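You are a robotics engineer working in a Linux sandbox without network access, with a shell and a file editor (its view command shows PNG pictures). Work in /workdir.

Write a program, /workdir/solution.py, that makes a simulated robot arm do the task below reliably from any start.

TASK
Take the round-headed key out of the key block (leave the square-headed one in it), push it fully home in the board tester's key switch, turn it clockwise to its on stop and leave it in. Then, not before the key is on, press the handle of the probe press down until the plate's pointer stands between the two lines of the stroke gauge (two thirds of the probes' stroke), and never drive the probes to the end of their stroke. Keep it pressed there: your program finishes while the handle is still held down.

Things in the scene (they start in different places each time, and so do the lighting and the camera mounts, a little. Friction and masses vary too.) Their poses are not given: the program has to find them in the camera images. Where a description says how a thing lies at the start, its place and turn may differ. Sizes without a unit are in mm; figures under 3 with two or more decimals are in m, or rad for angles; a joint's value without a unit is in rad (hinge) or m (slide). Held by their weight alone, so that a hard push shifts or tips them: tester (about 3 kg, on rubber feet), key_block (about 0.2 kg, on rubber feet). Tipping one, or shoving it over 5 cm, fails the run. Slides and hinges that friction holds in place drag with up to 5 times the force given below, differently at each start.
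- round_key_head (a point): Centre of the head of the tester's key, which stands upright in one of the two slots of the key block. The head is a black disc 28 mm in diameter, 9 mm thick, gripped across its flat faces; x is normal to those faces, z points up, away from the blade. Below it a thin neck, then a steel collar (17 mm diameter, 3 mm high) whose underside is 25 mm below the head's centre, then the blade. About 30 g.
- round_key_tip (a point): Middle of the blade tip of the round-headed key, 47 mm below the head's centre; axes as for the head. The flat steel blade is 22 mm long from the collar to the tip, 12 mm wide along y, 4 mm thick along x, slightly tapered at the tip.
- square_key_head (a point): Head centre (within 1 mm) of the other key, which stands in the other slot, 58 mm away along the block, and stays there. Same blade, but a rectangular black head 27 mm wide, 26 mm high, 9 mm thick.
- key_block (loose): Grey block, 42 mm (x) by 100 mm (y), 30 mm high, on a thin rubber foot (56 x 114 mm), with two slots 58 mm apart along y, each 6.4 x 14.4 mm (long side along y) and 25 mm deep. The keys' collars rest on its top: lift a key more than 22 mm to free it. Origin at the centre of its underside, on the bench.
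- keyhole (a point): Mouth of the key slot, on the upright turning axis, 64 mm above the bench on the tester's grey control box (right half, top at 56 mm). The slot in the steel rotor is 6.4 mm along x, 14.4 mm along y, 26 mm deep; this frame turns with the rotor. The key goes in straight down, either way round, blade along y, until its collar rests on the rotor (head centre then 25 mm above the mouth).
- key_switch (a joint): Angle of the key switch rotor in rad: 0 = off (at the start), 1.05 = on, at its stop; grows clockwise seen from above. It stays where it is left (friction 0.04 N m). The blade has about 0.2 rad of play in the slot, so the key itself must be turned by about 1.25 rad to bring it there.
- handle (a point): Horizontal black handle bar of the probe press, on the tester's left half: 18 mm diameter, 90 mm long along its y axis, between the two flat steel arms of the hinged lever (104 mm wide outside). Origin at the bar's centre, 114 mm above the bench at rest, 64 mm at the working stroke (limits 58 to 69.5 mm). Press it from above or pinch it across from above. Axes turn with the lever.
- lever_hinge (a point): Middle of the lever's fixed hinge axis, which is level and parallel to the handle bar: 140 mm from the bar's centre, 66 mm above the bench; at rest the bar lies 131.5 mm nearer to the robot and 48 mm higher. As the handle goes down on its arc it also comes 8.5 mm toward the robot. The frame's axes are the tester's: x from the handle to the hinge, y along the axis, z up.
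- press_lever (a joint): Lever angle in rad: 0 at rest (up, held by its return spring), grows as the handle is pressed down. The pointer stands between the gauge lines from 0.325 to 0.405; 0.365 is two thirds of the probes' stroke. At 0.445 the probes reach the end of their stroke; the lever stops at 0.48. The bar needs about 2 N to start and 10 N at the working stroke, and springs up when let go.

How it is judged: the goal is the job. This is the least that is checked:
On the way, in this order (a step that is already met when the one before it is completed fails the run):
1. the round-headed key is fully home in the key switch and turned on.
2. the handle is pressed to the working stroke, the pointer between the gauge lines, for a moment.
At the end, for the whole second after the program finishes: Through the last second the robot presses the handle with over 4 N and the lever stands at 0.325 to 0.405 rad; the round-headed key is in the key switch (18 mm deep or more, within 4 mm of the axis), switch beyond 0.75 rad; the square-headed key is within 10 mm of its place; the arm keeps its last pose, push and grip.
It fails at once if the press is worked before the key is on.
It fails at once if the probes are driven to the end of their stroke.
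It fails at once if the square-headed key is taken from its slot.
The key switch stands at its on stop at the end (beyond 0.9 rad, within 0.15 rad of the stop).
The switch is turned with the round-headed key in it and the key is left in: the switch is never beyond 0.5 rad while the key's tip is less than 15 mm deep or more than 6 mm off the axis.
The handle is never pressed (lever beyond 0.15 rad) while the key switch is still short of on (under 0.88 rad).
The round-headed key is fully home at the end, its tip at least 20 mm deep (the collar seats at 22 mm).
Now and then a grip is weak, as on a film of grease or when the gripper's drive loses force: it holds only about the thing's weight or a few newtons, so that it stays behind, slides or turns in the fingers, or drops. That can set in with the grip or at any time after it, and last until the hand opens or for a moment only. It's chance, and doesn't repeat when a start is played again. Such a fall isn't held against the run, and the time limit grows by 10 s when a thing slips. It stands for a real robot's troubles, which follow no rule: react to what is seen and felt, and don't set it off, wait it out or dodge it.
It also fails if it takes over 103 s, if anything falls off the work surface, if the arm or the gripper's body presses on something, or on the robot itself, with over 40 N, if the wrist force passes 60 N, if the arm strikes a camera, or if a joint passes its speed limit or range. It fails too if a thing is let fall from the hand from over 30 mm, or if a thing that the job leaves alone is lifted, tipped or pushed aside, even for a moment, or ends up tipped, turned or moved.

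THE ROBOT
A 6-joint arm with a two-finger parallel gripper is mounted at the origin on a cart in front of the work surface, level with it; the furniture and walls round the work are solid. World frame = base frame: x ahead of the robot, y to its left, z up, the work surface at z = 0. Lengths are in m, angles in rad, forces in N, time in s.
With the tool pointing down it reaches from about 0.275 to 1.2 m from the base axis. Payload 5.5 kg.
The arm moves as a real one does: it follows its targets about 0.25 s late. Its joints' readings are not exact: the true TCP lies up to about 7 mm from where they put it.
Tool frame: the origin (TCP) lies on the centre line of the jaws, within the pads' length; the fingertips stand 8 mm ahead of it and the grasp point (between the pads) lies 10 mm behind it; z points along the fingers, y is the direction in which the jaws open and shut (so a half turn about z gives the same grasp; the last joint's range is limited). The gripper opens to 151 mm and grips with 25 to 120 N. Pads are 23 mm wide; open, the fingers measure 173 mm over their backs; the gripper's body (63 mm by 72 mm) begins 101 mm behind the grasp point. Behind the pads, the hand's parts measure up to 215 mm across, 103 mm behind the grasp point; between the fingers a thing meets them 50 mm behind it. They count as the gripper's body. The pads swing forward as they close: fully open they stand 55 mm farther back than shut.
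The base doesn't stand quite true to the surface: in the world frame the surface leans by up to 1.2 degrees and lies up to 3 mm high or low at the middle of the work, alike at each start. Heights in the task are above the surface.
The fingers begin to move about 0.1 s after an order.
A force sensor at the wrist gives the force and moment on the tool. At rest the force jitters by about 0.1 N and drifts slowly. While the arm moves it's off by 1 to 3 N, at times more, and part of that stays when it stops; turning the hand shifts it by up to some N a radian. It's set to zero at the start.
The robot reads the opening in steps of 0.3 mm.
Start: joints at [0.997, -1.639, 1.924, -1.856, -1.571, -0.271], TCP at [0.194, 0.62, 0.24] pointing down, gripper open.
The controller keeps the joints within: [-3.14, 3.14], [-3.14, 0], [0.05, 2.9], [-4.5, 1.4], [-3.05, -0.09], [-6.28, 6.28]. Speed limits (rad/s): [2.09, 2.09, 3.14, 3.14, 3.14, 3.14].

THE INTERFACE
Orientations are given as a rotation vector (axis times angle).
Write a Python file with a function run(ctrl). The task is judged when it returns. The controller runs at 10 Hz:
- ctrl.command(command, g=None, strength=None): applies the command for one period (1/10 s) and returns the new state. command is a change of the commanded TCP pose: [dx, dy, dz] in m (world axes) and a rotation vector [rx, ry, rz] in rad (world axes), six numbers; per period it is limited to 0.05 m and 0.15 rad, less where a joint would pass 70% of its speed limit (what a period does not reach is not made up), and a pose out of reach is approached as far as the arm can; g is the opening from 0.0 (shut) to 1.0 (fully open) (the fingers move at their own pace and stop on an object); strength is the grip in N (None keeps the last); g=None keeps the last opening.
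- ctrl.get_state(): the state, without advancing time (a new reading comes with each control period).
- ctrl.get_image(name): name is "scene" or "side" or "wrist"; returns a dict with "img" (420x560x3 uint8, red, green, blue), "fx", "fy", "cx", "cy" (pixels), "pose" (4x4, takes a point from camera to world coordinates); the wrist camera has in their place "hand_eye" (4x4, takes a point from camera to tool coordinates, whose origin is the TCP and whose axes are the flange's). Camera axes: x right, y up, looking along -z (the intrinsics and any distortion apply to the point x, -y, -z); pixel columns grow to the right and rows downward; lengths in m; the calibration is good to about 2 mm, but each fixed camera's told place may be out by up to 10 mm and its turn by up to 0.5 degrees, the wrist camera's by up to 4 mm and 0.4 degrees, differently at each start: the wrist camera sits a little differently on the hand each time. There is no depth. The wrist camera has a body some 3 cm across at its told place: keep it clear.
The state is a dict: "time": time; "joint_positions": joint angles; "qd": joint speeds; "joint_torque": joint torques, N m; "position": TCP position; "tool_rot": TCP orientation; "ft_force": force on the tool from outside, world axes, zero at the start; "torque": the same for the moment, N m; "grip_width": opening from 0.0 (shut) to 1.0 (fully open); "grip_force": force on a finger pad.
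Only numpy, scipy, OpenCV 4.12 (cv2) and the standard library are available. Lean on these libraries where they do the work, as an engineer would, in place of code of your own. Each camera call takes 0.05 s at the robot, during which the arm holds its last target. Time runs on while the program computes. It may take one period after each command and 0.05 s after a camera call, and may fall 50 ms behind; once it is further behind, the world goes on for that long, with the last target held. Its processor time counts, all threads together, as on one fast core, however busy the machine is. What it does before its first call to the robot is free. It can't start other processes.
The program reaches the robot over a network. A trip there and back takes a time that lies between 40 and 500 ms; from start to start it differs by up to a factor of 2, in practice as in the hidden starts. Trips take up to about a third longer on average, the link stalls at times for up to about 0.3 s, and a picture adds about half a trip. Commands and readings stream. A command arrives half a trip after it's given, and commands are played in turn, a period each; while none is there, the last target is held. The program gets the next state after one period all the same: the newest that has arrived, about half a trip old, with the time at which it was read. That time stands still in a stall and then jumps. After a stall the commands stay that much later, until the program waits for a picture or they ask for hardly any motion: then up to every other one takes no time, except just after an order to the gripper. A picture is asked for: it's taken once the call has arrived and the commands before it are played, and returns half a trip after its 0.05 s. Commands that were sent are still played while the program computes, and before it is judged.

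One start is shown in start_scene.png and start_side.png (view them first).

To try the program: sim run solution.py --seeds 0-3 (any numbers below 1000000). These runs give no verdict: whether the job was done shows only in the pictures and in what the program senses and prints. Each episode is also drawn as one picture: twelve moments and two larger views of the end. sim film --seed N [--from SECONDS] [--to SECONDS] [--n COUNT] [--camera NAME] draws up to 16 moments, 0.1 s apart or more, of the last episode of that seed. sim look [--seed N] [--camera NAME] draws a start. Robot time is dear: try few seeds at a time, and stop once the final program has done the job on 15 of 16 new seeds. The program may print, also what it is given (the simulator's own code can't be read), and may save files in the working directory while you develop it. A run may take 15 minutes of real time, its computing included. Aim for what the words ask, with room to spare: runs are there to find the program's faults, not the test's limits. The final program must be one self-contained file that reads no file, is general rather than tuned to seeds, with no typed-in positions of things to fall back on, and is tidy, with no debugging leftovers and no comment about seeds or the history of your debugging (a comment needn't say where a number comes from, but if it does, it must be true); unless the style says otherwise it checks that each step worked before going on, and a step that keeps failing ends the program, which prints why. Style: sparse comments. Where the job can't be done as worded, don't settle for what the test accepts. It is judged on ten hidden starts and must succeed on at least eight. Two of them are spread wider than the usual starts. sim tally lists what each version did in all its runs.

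View /workdir/start_scene.png

View /workdir/start_side.png

```bash
cd /workdir; ls -la; sim --help; sim run --help; sim look --help; sim film --help; nproc; python3 -c "import cv2,scipy,numpy;print(cv2.__version__,scipy.__version__,numpy.__version__)"
```

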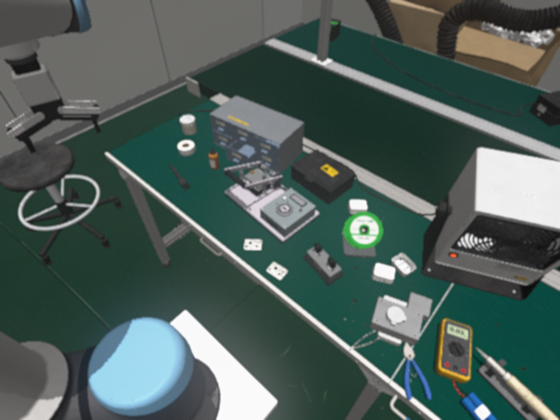

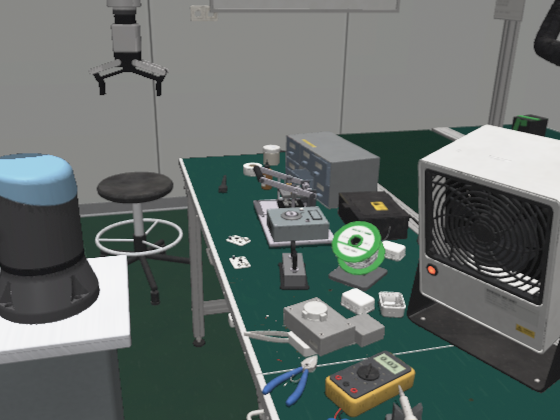

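```text
total 596
drwxr-xr-x  3 agent agent   4096 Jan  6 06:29 .
drwxr-xr-x 23 root  root    4096 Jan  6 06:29 ..
drwxr-xr-x  2 agent agent   4096 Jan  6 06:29 pics
-rw-r--r--  1 agent agent 333497 Jan  1  1970 start_scene.png
-rw-r--r--  1 agent agent 258955 Jan  1  1970 start_side.png
usage: sim [-h] {run,look,film,tally} ...

positional arguments:
  {run,look,film,tally}

options:
  -h, --help            show this help message and exit
usage: sim run [-h] [--seeds SEEDS] [--film] program

positional arguments:
  program

options:
  -h, --help     show this help message and exit
  --seeds SEEDS
  --film
usage: sim look [-h] [--seed SEED] [--camera CAMERA]

options:
  -h, --help       show this help message and exit
  --seed SEED
  --camera CAMERA
usage: sim film [-h] [--seed SEED] [--from START] [--to STOP] [--n N]
                [--camera CAMERA]

options:
  -h, --help       show this help message and exit
  --seed SEED
  --from START
  --to STOP
  --n N
  --camera CAMERA
4
4.12.0 1.16.1 2.3.5
```

```bash
cd /workdir; for s in 0 1 2 3 4 5; do sim look --seed $s; done; sim look --seed 0 --camera wrist; ls -la pics; sim tally
```

```text
picture: /workdir/pics/look_1.png
picture: /workdir/pics/look_2.png
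picture: /workdir/pics/look_3.png
picture: /workdir/pics/look_4.png
picture: /workdir/pics/look_5.png
picture: /workdir/pics/look_6.png
picture: /workdir/pics/look_7.png
total 2304
drwxr-xr-x 2 agent agent   4096 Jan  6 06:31 .
drwxr-xr-x 3 agent agent   4096 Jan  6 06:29 ..
-rw-r--r-- 1 agent agent 333757 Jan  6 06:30 look_1.png
-rw-r--r-- 1 agent agent 347073 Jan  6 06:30 look_2.png
-rw-r--r-- 1 agent agent 351861 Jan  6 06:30 look_3.png
-rw-r--r-- 1 agent agent 346113 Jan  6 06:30 look_4.png
-rw-r--r-- 1 agent agent 346835 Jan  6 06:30 look_5.png
-rw-r--r-- 1 agent agent 350138 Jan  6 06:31 look_6.png
-rw-r--r-- 1 agent agent 262822 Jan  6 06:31 look_7.png
no runs yet
```

```bash
cd /workdir; python3 -c "
import cv2,numpy as np
im=[cv2.imread(f'pics/look_{i}.png') for i in (2,3,4,5,6,7)]
cv2.imwrite('m.png',np.vstack([np.hstack(im[:3]),np.hstack(im[3:])]))"
```

View /workdir/m.png

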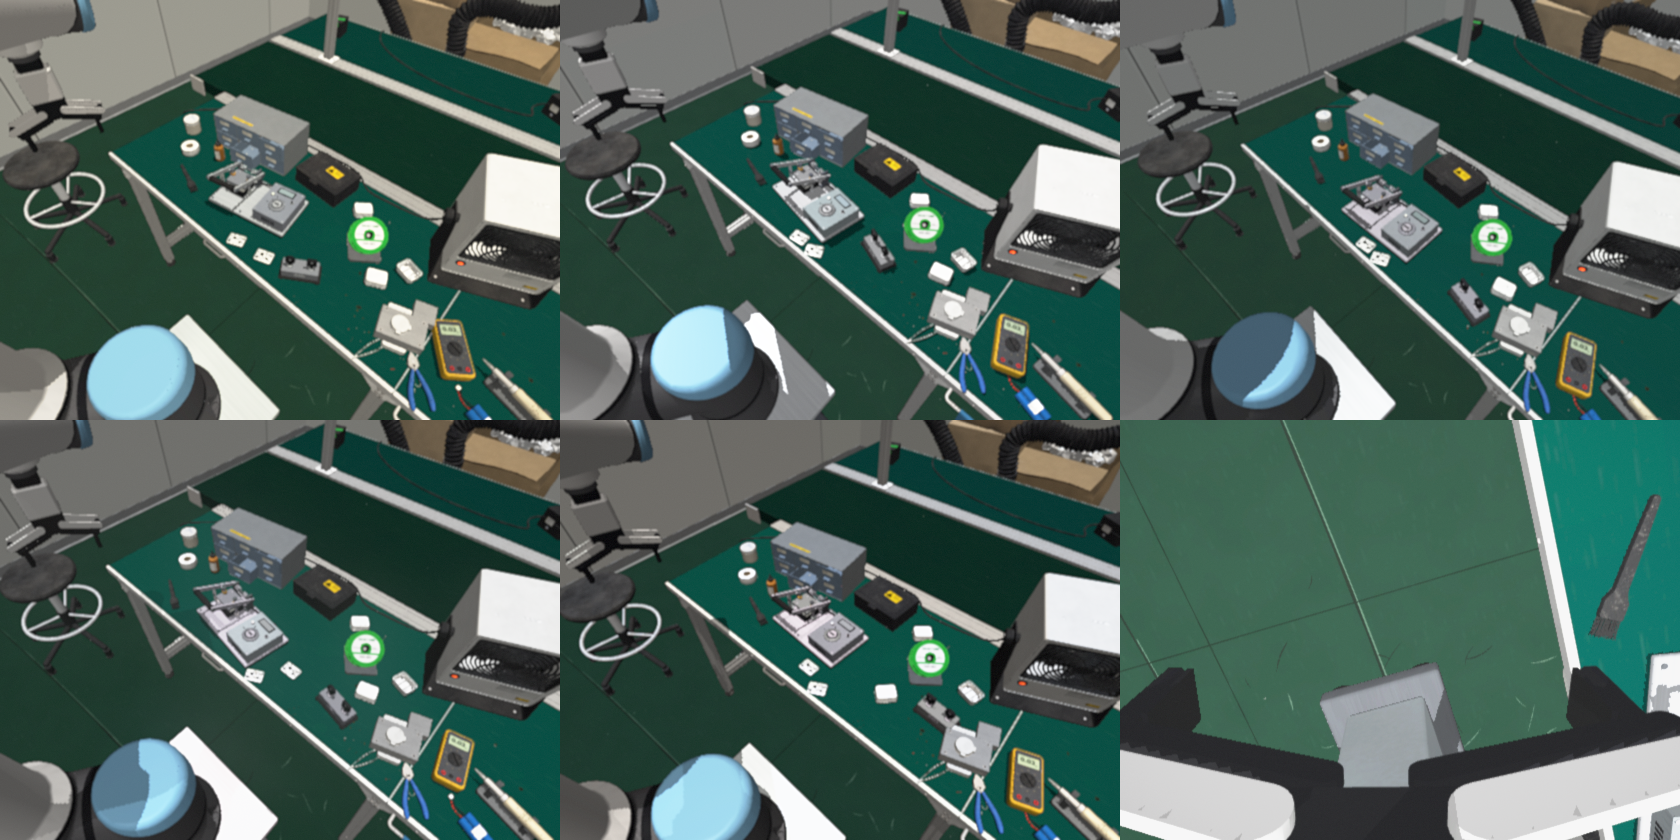

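```bash
cd /workdir; mkdir -p d; cat > p0.py <<'E'
import numpy as np, pickle, cv2
np.set_printoptions(precision=4,suppress=True)
def run(ctrl):
    s=ctrl.get_state(); print(s)
    out={}
    for n in ('scene','side','wrist'):
        im=ctrl.get_image(n); out[n]=im
        print(n,{k:v for k,v in im.items() if k!='img'}, ctrl.get_state()['time'])
    out['s']=s
    pickle.dump(out,open('/workdir/d/p0.pkl','wb'))
    print([a for a in dir(ctrl) if not a.startswith('_')])
E
time sim run p0.py --seeds 0; ls d pics
```

```text
seed 0: ran (2.88 s)
  peaks (forces smoothed over 0.04 s; joint_speed as a share of its limit): {'wrist_N': 0.04, 'joint_speed': 0.0}
  printed:
    {'time': 0.0, 'joint_positions': array([ 0.997 , -1.6387,  1.9242, -1.8563, -1.5708, -0.271 ]), 'qd': array([ 0.0009, -0.0004, -0.0012, -0.0001, -0.0013,  0.0003]), 'joint_torque': array([  0.7574, -42.0192, -46.7869,  -4.4782,   0.0072,   0.0101]), 'position': array([0.1938, 0.6204, 0.24  ]), 'tool_rot': array([ 2.531,  1.861, -0.   ]), 'ft_force': array([0., 0., 0.]), 'torque': array([-0.    , -0.0005,  0.0003]), 'grip_force': 0.0, 'grip_width': 0.9990716180371354}
    scene {'fx': 355.3057389921136, 'fy': 355.3057389921136, 'cx': 280.58378543524174, 'cy': 209.153724885866, 'pose': array([[ 0.6709,  0.5666, -0.4784, -0.0016],
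           [-0.7411,  0.4895, -0.4595, -0.3152],
           [-0.0262,  0.6628,  0.7483,  0.8394],
           [ 0.    ,  0.    ,  0.    ,  1.    ]])} 0.3583
    side {'fx': 567.8333288654547, 'fy': 567.8333288654547, 'cx': 268.0243656403537, 'cy': 209.78303007681623, 'pose': array([[ 0.9609,  0.1068, -0.2556,  0.1493],
           [-0.2765,  0.3161, -0.9075, -1.0417],
           [-0.0161,  0.9427,  0.3333,  0.5327],
           [ 0.    ,  0.    ,  0.    ,  1.    ]])} 0.875
    wrist {'fx': 456.01301434173735, 'fy': 456.01301434173735, 'cx': 278.5269562235547, 'cy': 199.88769354485518, 'hand_eye': array([[-0.0009,  0.9501,  0.3119,  0.0844],
           [ 1.    ,  0.0012, -0.0009,  0.0069],
           [-0.0012,  0.3119, -0.9501, -0.2153],
           [ 0.    ,  0.    ,  0.    ,  1.    ]])} 1.425
    ['MotionError', 'command', 'get_image', 'get_state']
1 run
d:
p0.pkl

pics:
look_1.png
look_2.png
look_3.png
look_4.png
look_5.png
look_6.png
look_7.png

real	0m28.753s
user	0m0.056s
sys	0m0.024s
```

```bash
cd /workdir; cat > a0.py <<'E'
import numpy as np,pickle,cv2
np.set_printoptions(precision=3,suppress=True)
o=pickle.load(open('d/p0.pkl','rb'))
c=o['scene']
def ortho(img,c,z,x0=0.25,x1=0.95,y0=-0.5,y1=0.6,res=0.002):
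    xs=np.arange(x1,x0,-res); ys=np.arange(y1,y0,-res)
    X,Y=np.meshgrid(xs,ys,indexing='ij')
    P=np.stack([X,Y,np.full_like(X,z)],-1)
    T=c['pose']; q=(P-T[:3,3])@T[:3,:3]
    u=c['cx']+c['fx']*q[...,0]/-q[...,2]; v=c['cy']-c['fy']*q[...,1]/-q[...,2]
    r=cv2.remap(img,u.astype('f'),v.astype('f'),cv2.INTER_CUBIC)
    for x in np.arange(0.3,0.95,0.1):
        i=int((x1-x)/res); cv2.line(r,(0,i),(8,i),(0,0,255)); cv2.putText(r,'%.1f'%x,(10,i),0,0.35,(0,255,255))
    for y in np.arange(-0.4,0.6,0.1):
        i=int((y1-y)/res); cv2.line(r,(i,0),(i,8),(0,0,255)); cv2.putText(r,'%.1f'%y,(i-10,20),0,0.35,(0,255,255))
    return r
ims=[ortho(cv2.imread(f'pics/look_{i}.png'),c,0.02) for i in range(1,7)]
cv2.imwrite('m.png',np.vstack([np.hstack(ims[:3]),np.hstack(ims[3:])]))
E
python3 a0.py
```

View /workdir/m.png

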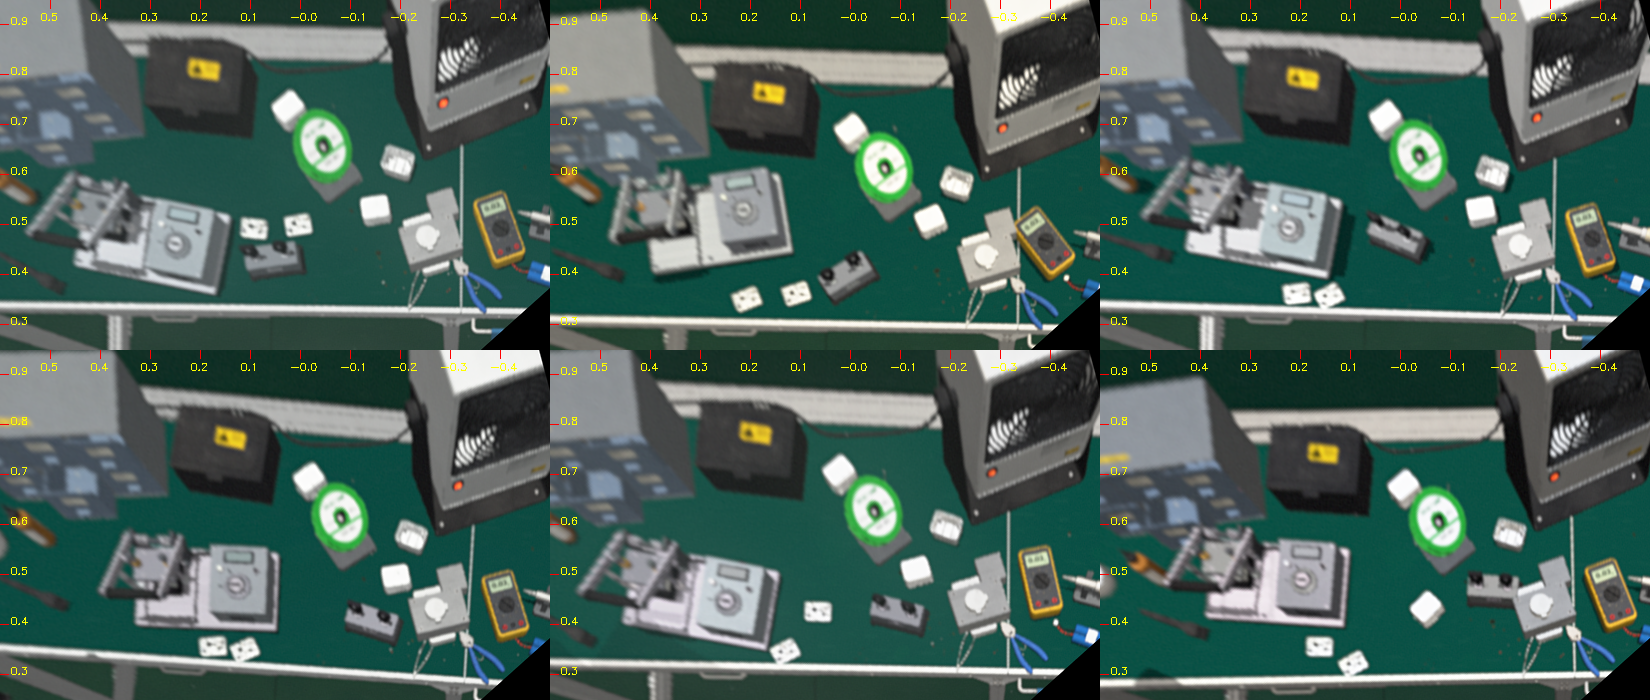

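```bash
cd /workdir; cat > lib0.py <<'E'
import numpy as np, pickle, cv2
from scipy.spatial.transform import Rotation as Rot
np.set_printoptions(precision=4,suppress=True,linewidth=160)
def down(yaw,tilt=0): return Rot.from_euler('z',yaw)*Rot.from_euler('x',np.pi)*Rot.from_euler('y',tilt)
class A:
    def __init__(s,c):
        s.c=c; s.s=c.get_state(); s.p=s.s['position'].copy(); s.R=Rot.from_rotvec(s.s['tool_rot']); s.log=[]; s.shots=[]
    def step(s,p=None,R=None,**k):
        p=s.p if p is None else np.array(p); R=s.R if R is None else R
        s.s=s.c.command(np.r_[p-s.p,(R*s.R.inv()).as_rotvec()],**k); s.p=p; s.R=R
        s.log.append((s.s,p,R.as_rotvec()))
    def move(s,p,R=None,v=0.25,w=0.9,**k):
        R=s.R if R is None else R; p=np.array(p,float)
        p0,R0=s.p,s.R; r=(R*R0.inv()).as_rotvec()
        n=max(2,int(np.ceil(15*max(np.linalg.norm(p-p0)/v,np.linalg.norm(r)/w))))
        for i in range(1,n+1):
            t=i/n; t=t*t*(3-2*t); s.step(p0+t*(p-p0),Rot.from_rotvec(r*t)*R0,**k)
    def wait(s,n,**k):
        for _ in range(n): s.step(**k)
    def shot(s,names=('wrist',)):
        s.wait(5)
        for n in names:
            im=s.c.get_image(n); s.wait(1); im['s']=s.s; im['name']=n; s.shots.append(im)
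        print(len(s.shots),'t %.2f'%s.s['time'],s.s['position']-s.p,s.s['ft_force'],s.s['grip_width'])
E
cat lib0.py - > p1.py <<'E'
def run(ctrl):
    a=A(ctrl); h=np.pi/2
    a.shot(('scene','side'))
    a.move([0.46,0.27,0.30],down(h)); a.shot()
    a.move([0.46,0.0,0.30]); a.shot()
    a.move([0.42,0.05,0.15],g=0.4); a.shot()
    a.move([0.42,0.05,0.10]); a.shot(('wrist','side'))
    a.move([0.42,0.05,0.15],down(0)); a.shot()
    a.move([0.42,0.05,0.15],down(0,-0.4)); a.shot()
    a.move([0.42,0.05,0.2],down(h))
    a.move([0.45,0.23,0.2],down(h)); a.shot()
    a.move([0.45,0.23,0.15],down(h),g=0.0); a.shot(('wrist','side','scene'))
    a.move([0.45,0.35,0.2],down(h),g=0.5); a.shot()
    a.move([0.45,0.35,0.2],down(0)); a.shot()
    a.move([0.45,0.23,0.16],down(0)); a.shot()
    pickle.dump((a.shots,a.log),open('/workdir/d/p1.pkl','wb'))
E
time sim run p1.py --seeds 0; cat > show.py <<'E'
import pickle,cv2,numpy as np,sys
sh=pickle.load(open(sys.argv[1],'rb'))[0]
idx=[int(i) for i in sys.argv[2].split(',')]; k=float(sys.argv[3]) if len(sys.argv)>3 else 1; n=int(sys.argv[4]) if len(sys.argv)>4 else 3
im=[cv2.resize(sh[i]['img'][...,::-1],None,fx=k,fy=k,interpolation=cv2.INTER_CUBIC) for i in idx]
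while len(im)%n: im.append(im[0]*0)
cv2.imwrite('m.png',np.vstack([np.hstack(im[i:i+n]) for i in range(0,len(im),n)]))
E
python3 show.py d/p1.pkl 2,3,4,5,6,7,8,9,10,13,14,15
```

View /workdir/m.png

```text
seed 0: ran (35.39 s)
  peaks (forces smoothed over 0.04 s; joint_speed as a share of its limit): {'wrist_N': 1.35, 'joint_speed': 0.29}
  printed:
    2 t 1.62 [0. 0. 0.] [-0.0039 -0.091   0.0163] 0.9990716180371354
    3 t 5.46 [-0.      0.0001 -0.    ] [-0.6529 -0.0611 -0.2005] 0.9990716180371354
    4 t 8.31 [0.     0.0001 0.    ] [-0.1175  0.3379  0.0003] 0.9990716180371354
    5 t 10.49 [0.     0.     0.0001] [-0.2868 -0.0542  0.1022] 0.39962864721485414
    7 t 12.53 [0. 0. 0.] [-0.0701  0.2287 -0.1864] 0.39962864721485414
    8 t 16.38 [-0.  0.  0.] [ 0.1672 -0.0595 -0.3833] 0.39962864721485414
    9 t 18.25 [0. 0. 0.] [-0.0276 -0.1462 -0.3335] 0.39962864721485414
    10 t 23.18 [-0.     -0.0001  0.    ] [-0.4242  0.0306 -0.058 ] 0.39962864721485414
    13 t 25.99 [0. 0. 0.] [-0.4714  0.0551  0.1912] 0.0
    14 t 28.00 [ 0. -0.  0.] [-0.6073  0.1822 -0.0337] 0.4995358090185677
    15 t 31.84 [-0.  0.  0.] [ 0.2433 -0.3597 -0.0935] 0.4995358090185677
    16 t 33.77 [-0.      0.0001  0.    ] [ 0.52   -0.0243 -0.1641] 0.4995358090185677
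seed 0 drawn, picture: /workdir/pics/film_2_0.png
1 run

real	1m28.919s
user	0m0.048s
sys	0m0.016s
```

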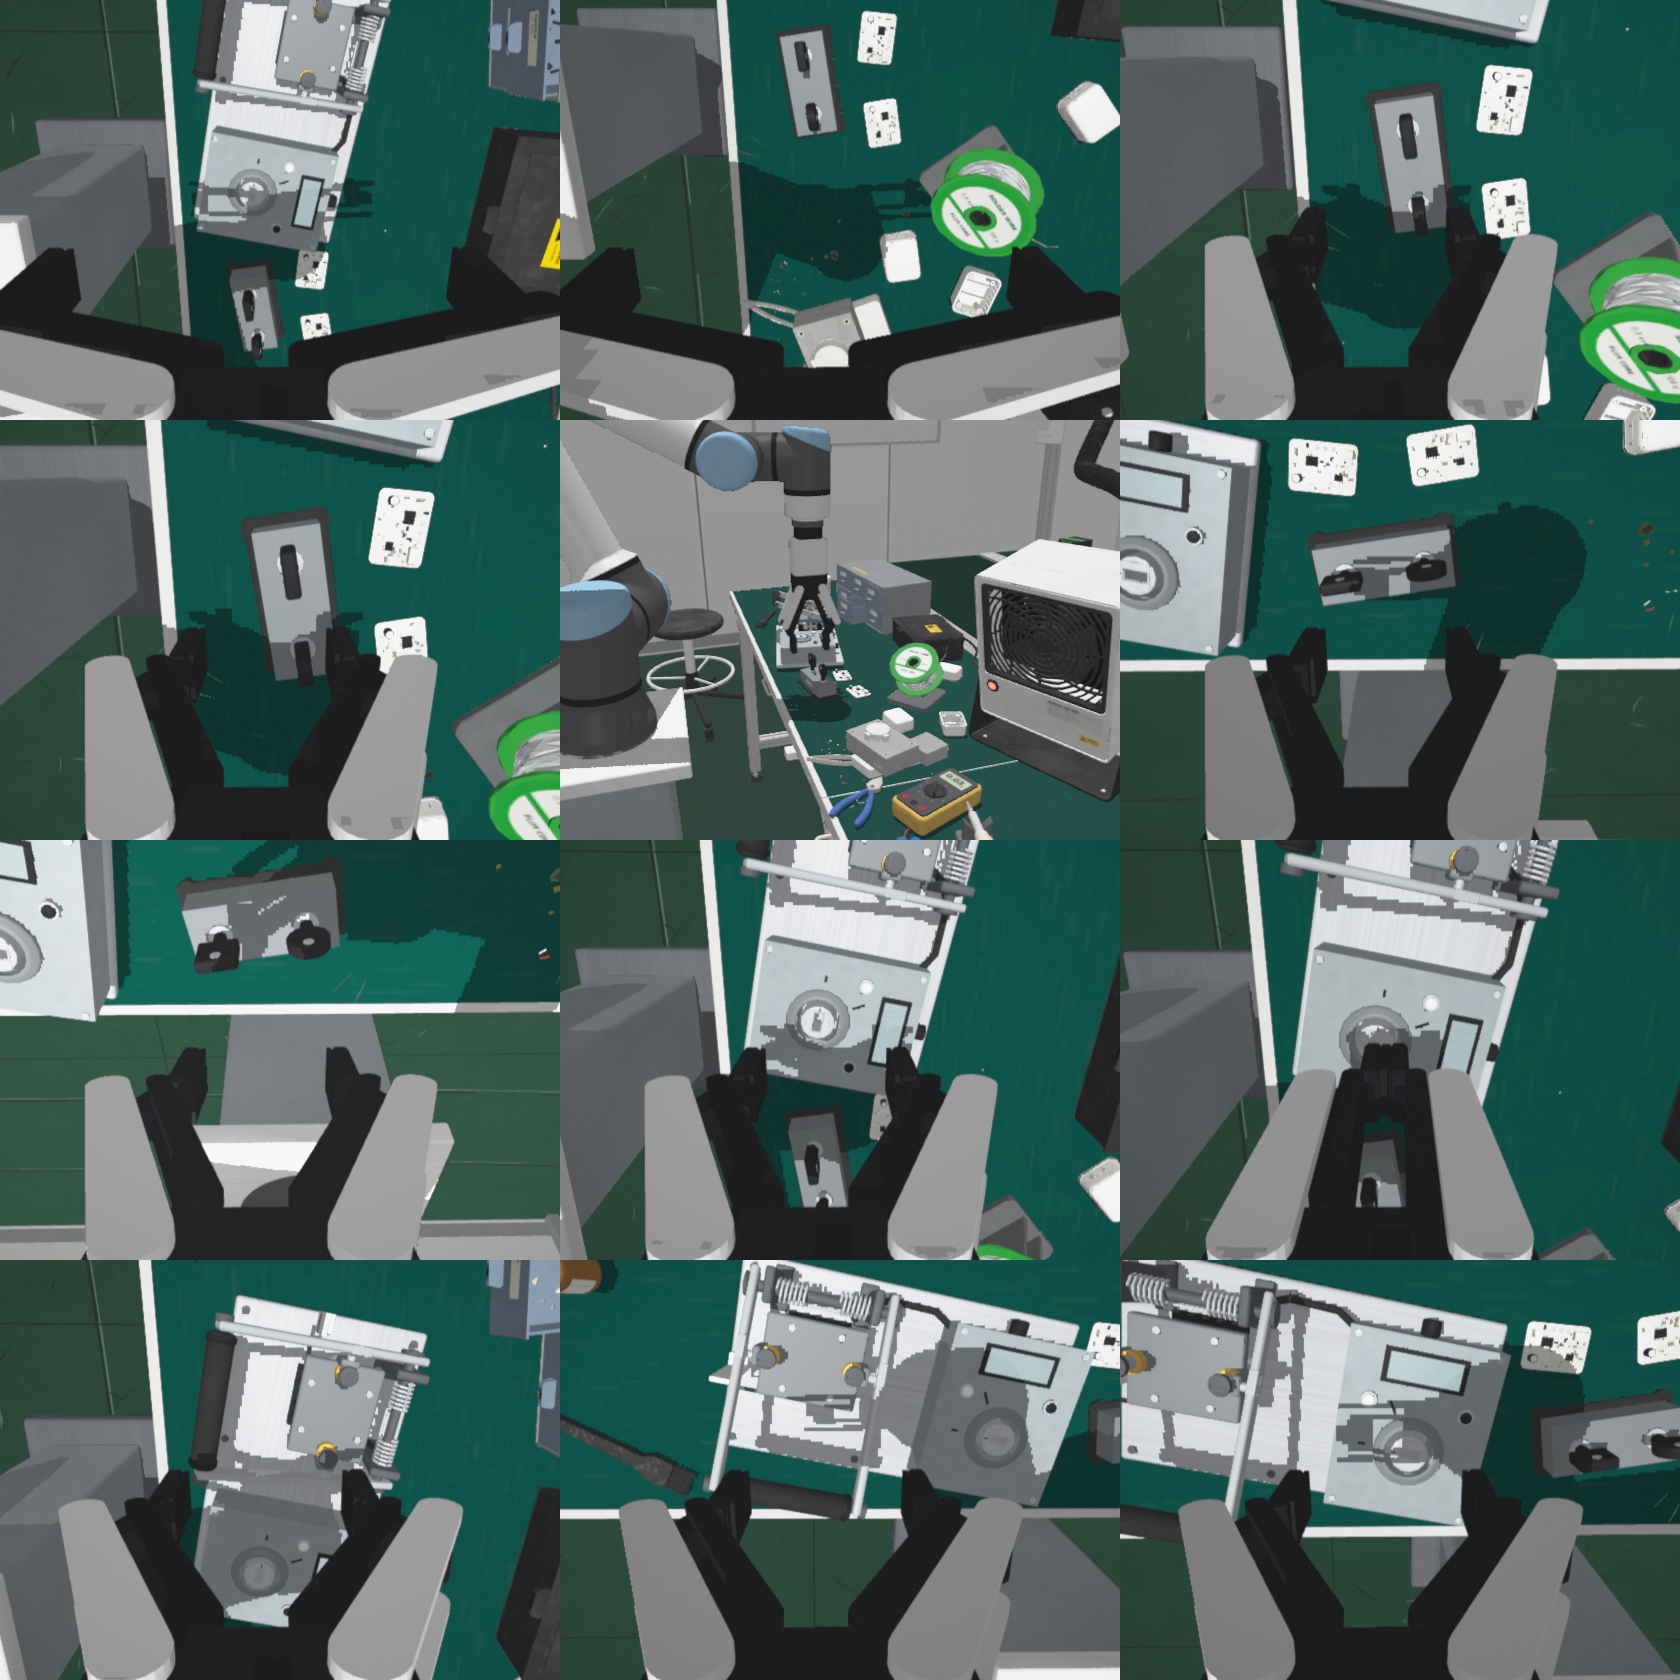

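```bash
cd /workdir; cat > crop.py <<'E'
import pickle,cv2,numpy as np,sys
sh=pickle.load(open(sys.argv[1],'rb'))[0]
W=int(sys.argv[2]); S=int(sys.argv[3]); im=[]
for a in sys.argv[4:]:
    i,u,v=map(int,a.split(','))
    c=cv2.getRectSubPix(sh[i]['img'][...,::-1].copy(),(W,W),(u+.5,v+.5))
    c=(255*(c/255.)**0.8).astype('u1')
    im.append(cv2.resize(c,(S,S),interpolation=cv2.INTER_CUBIC))
n=1700//S
while len(im)%n: im.append(im[0]*0)
cv2.imwrite('m.png',np.vstack([np.hstack(im[i:i+n]) for i in range(0,len(im),n)]))
E
python3 crop.py d/p1.pkl 200 800 9,280,170 15,300,160 5,290,170 8,260,100
```

View /workdir/m.png

View /workdir/pics/film_2_0.png

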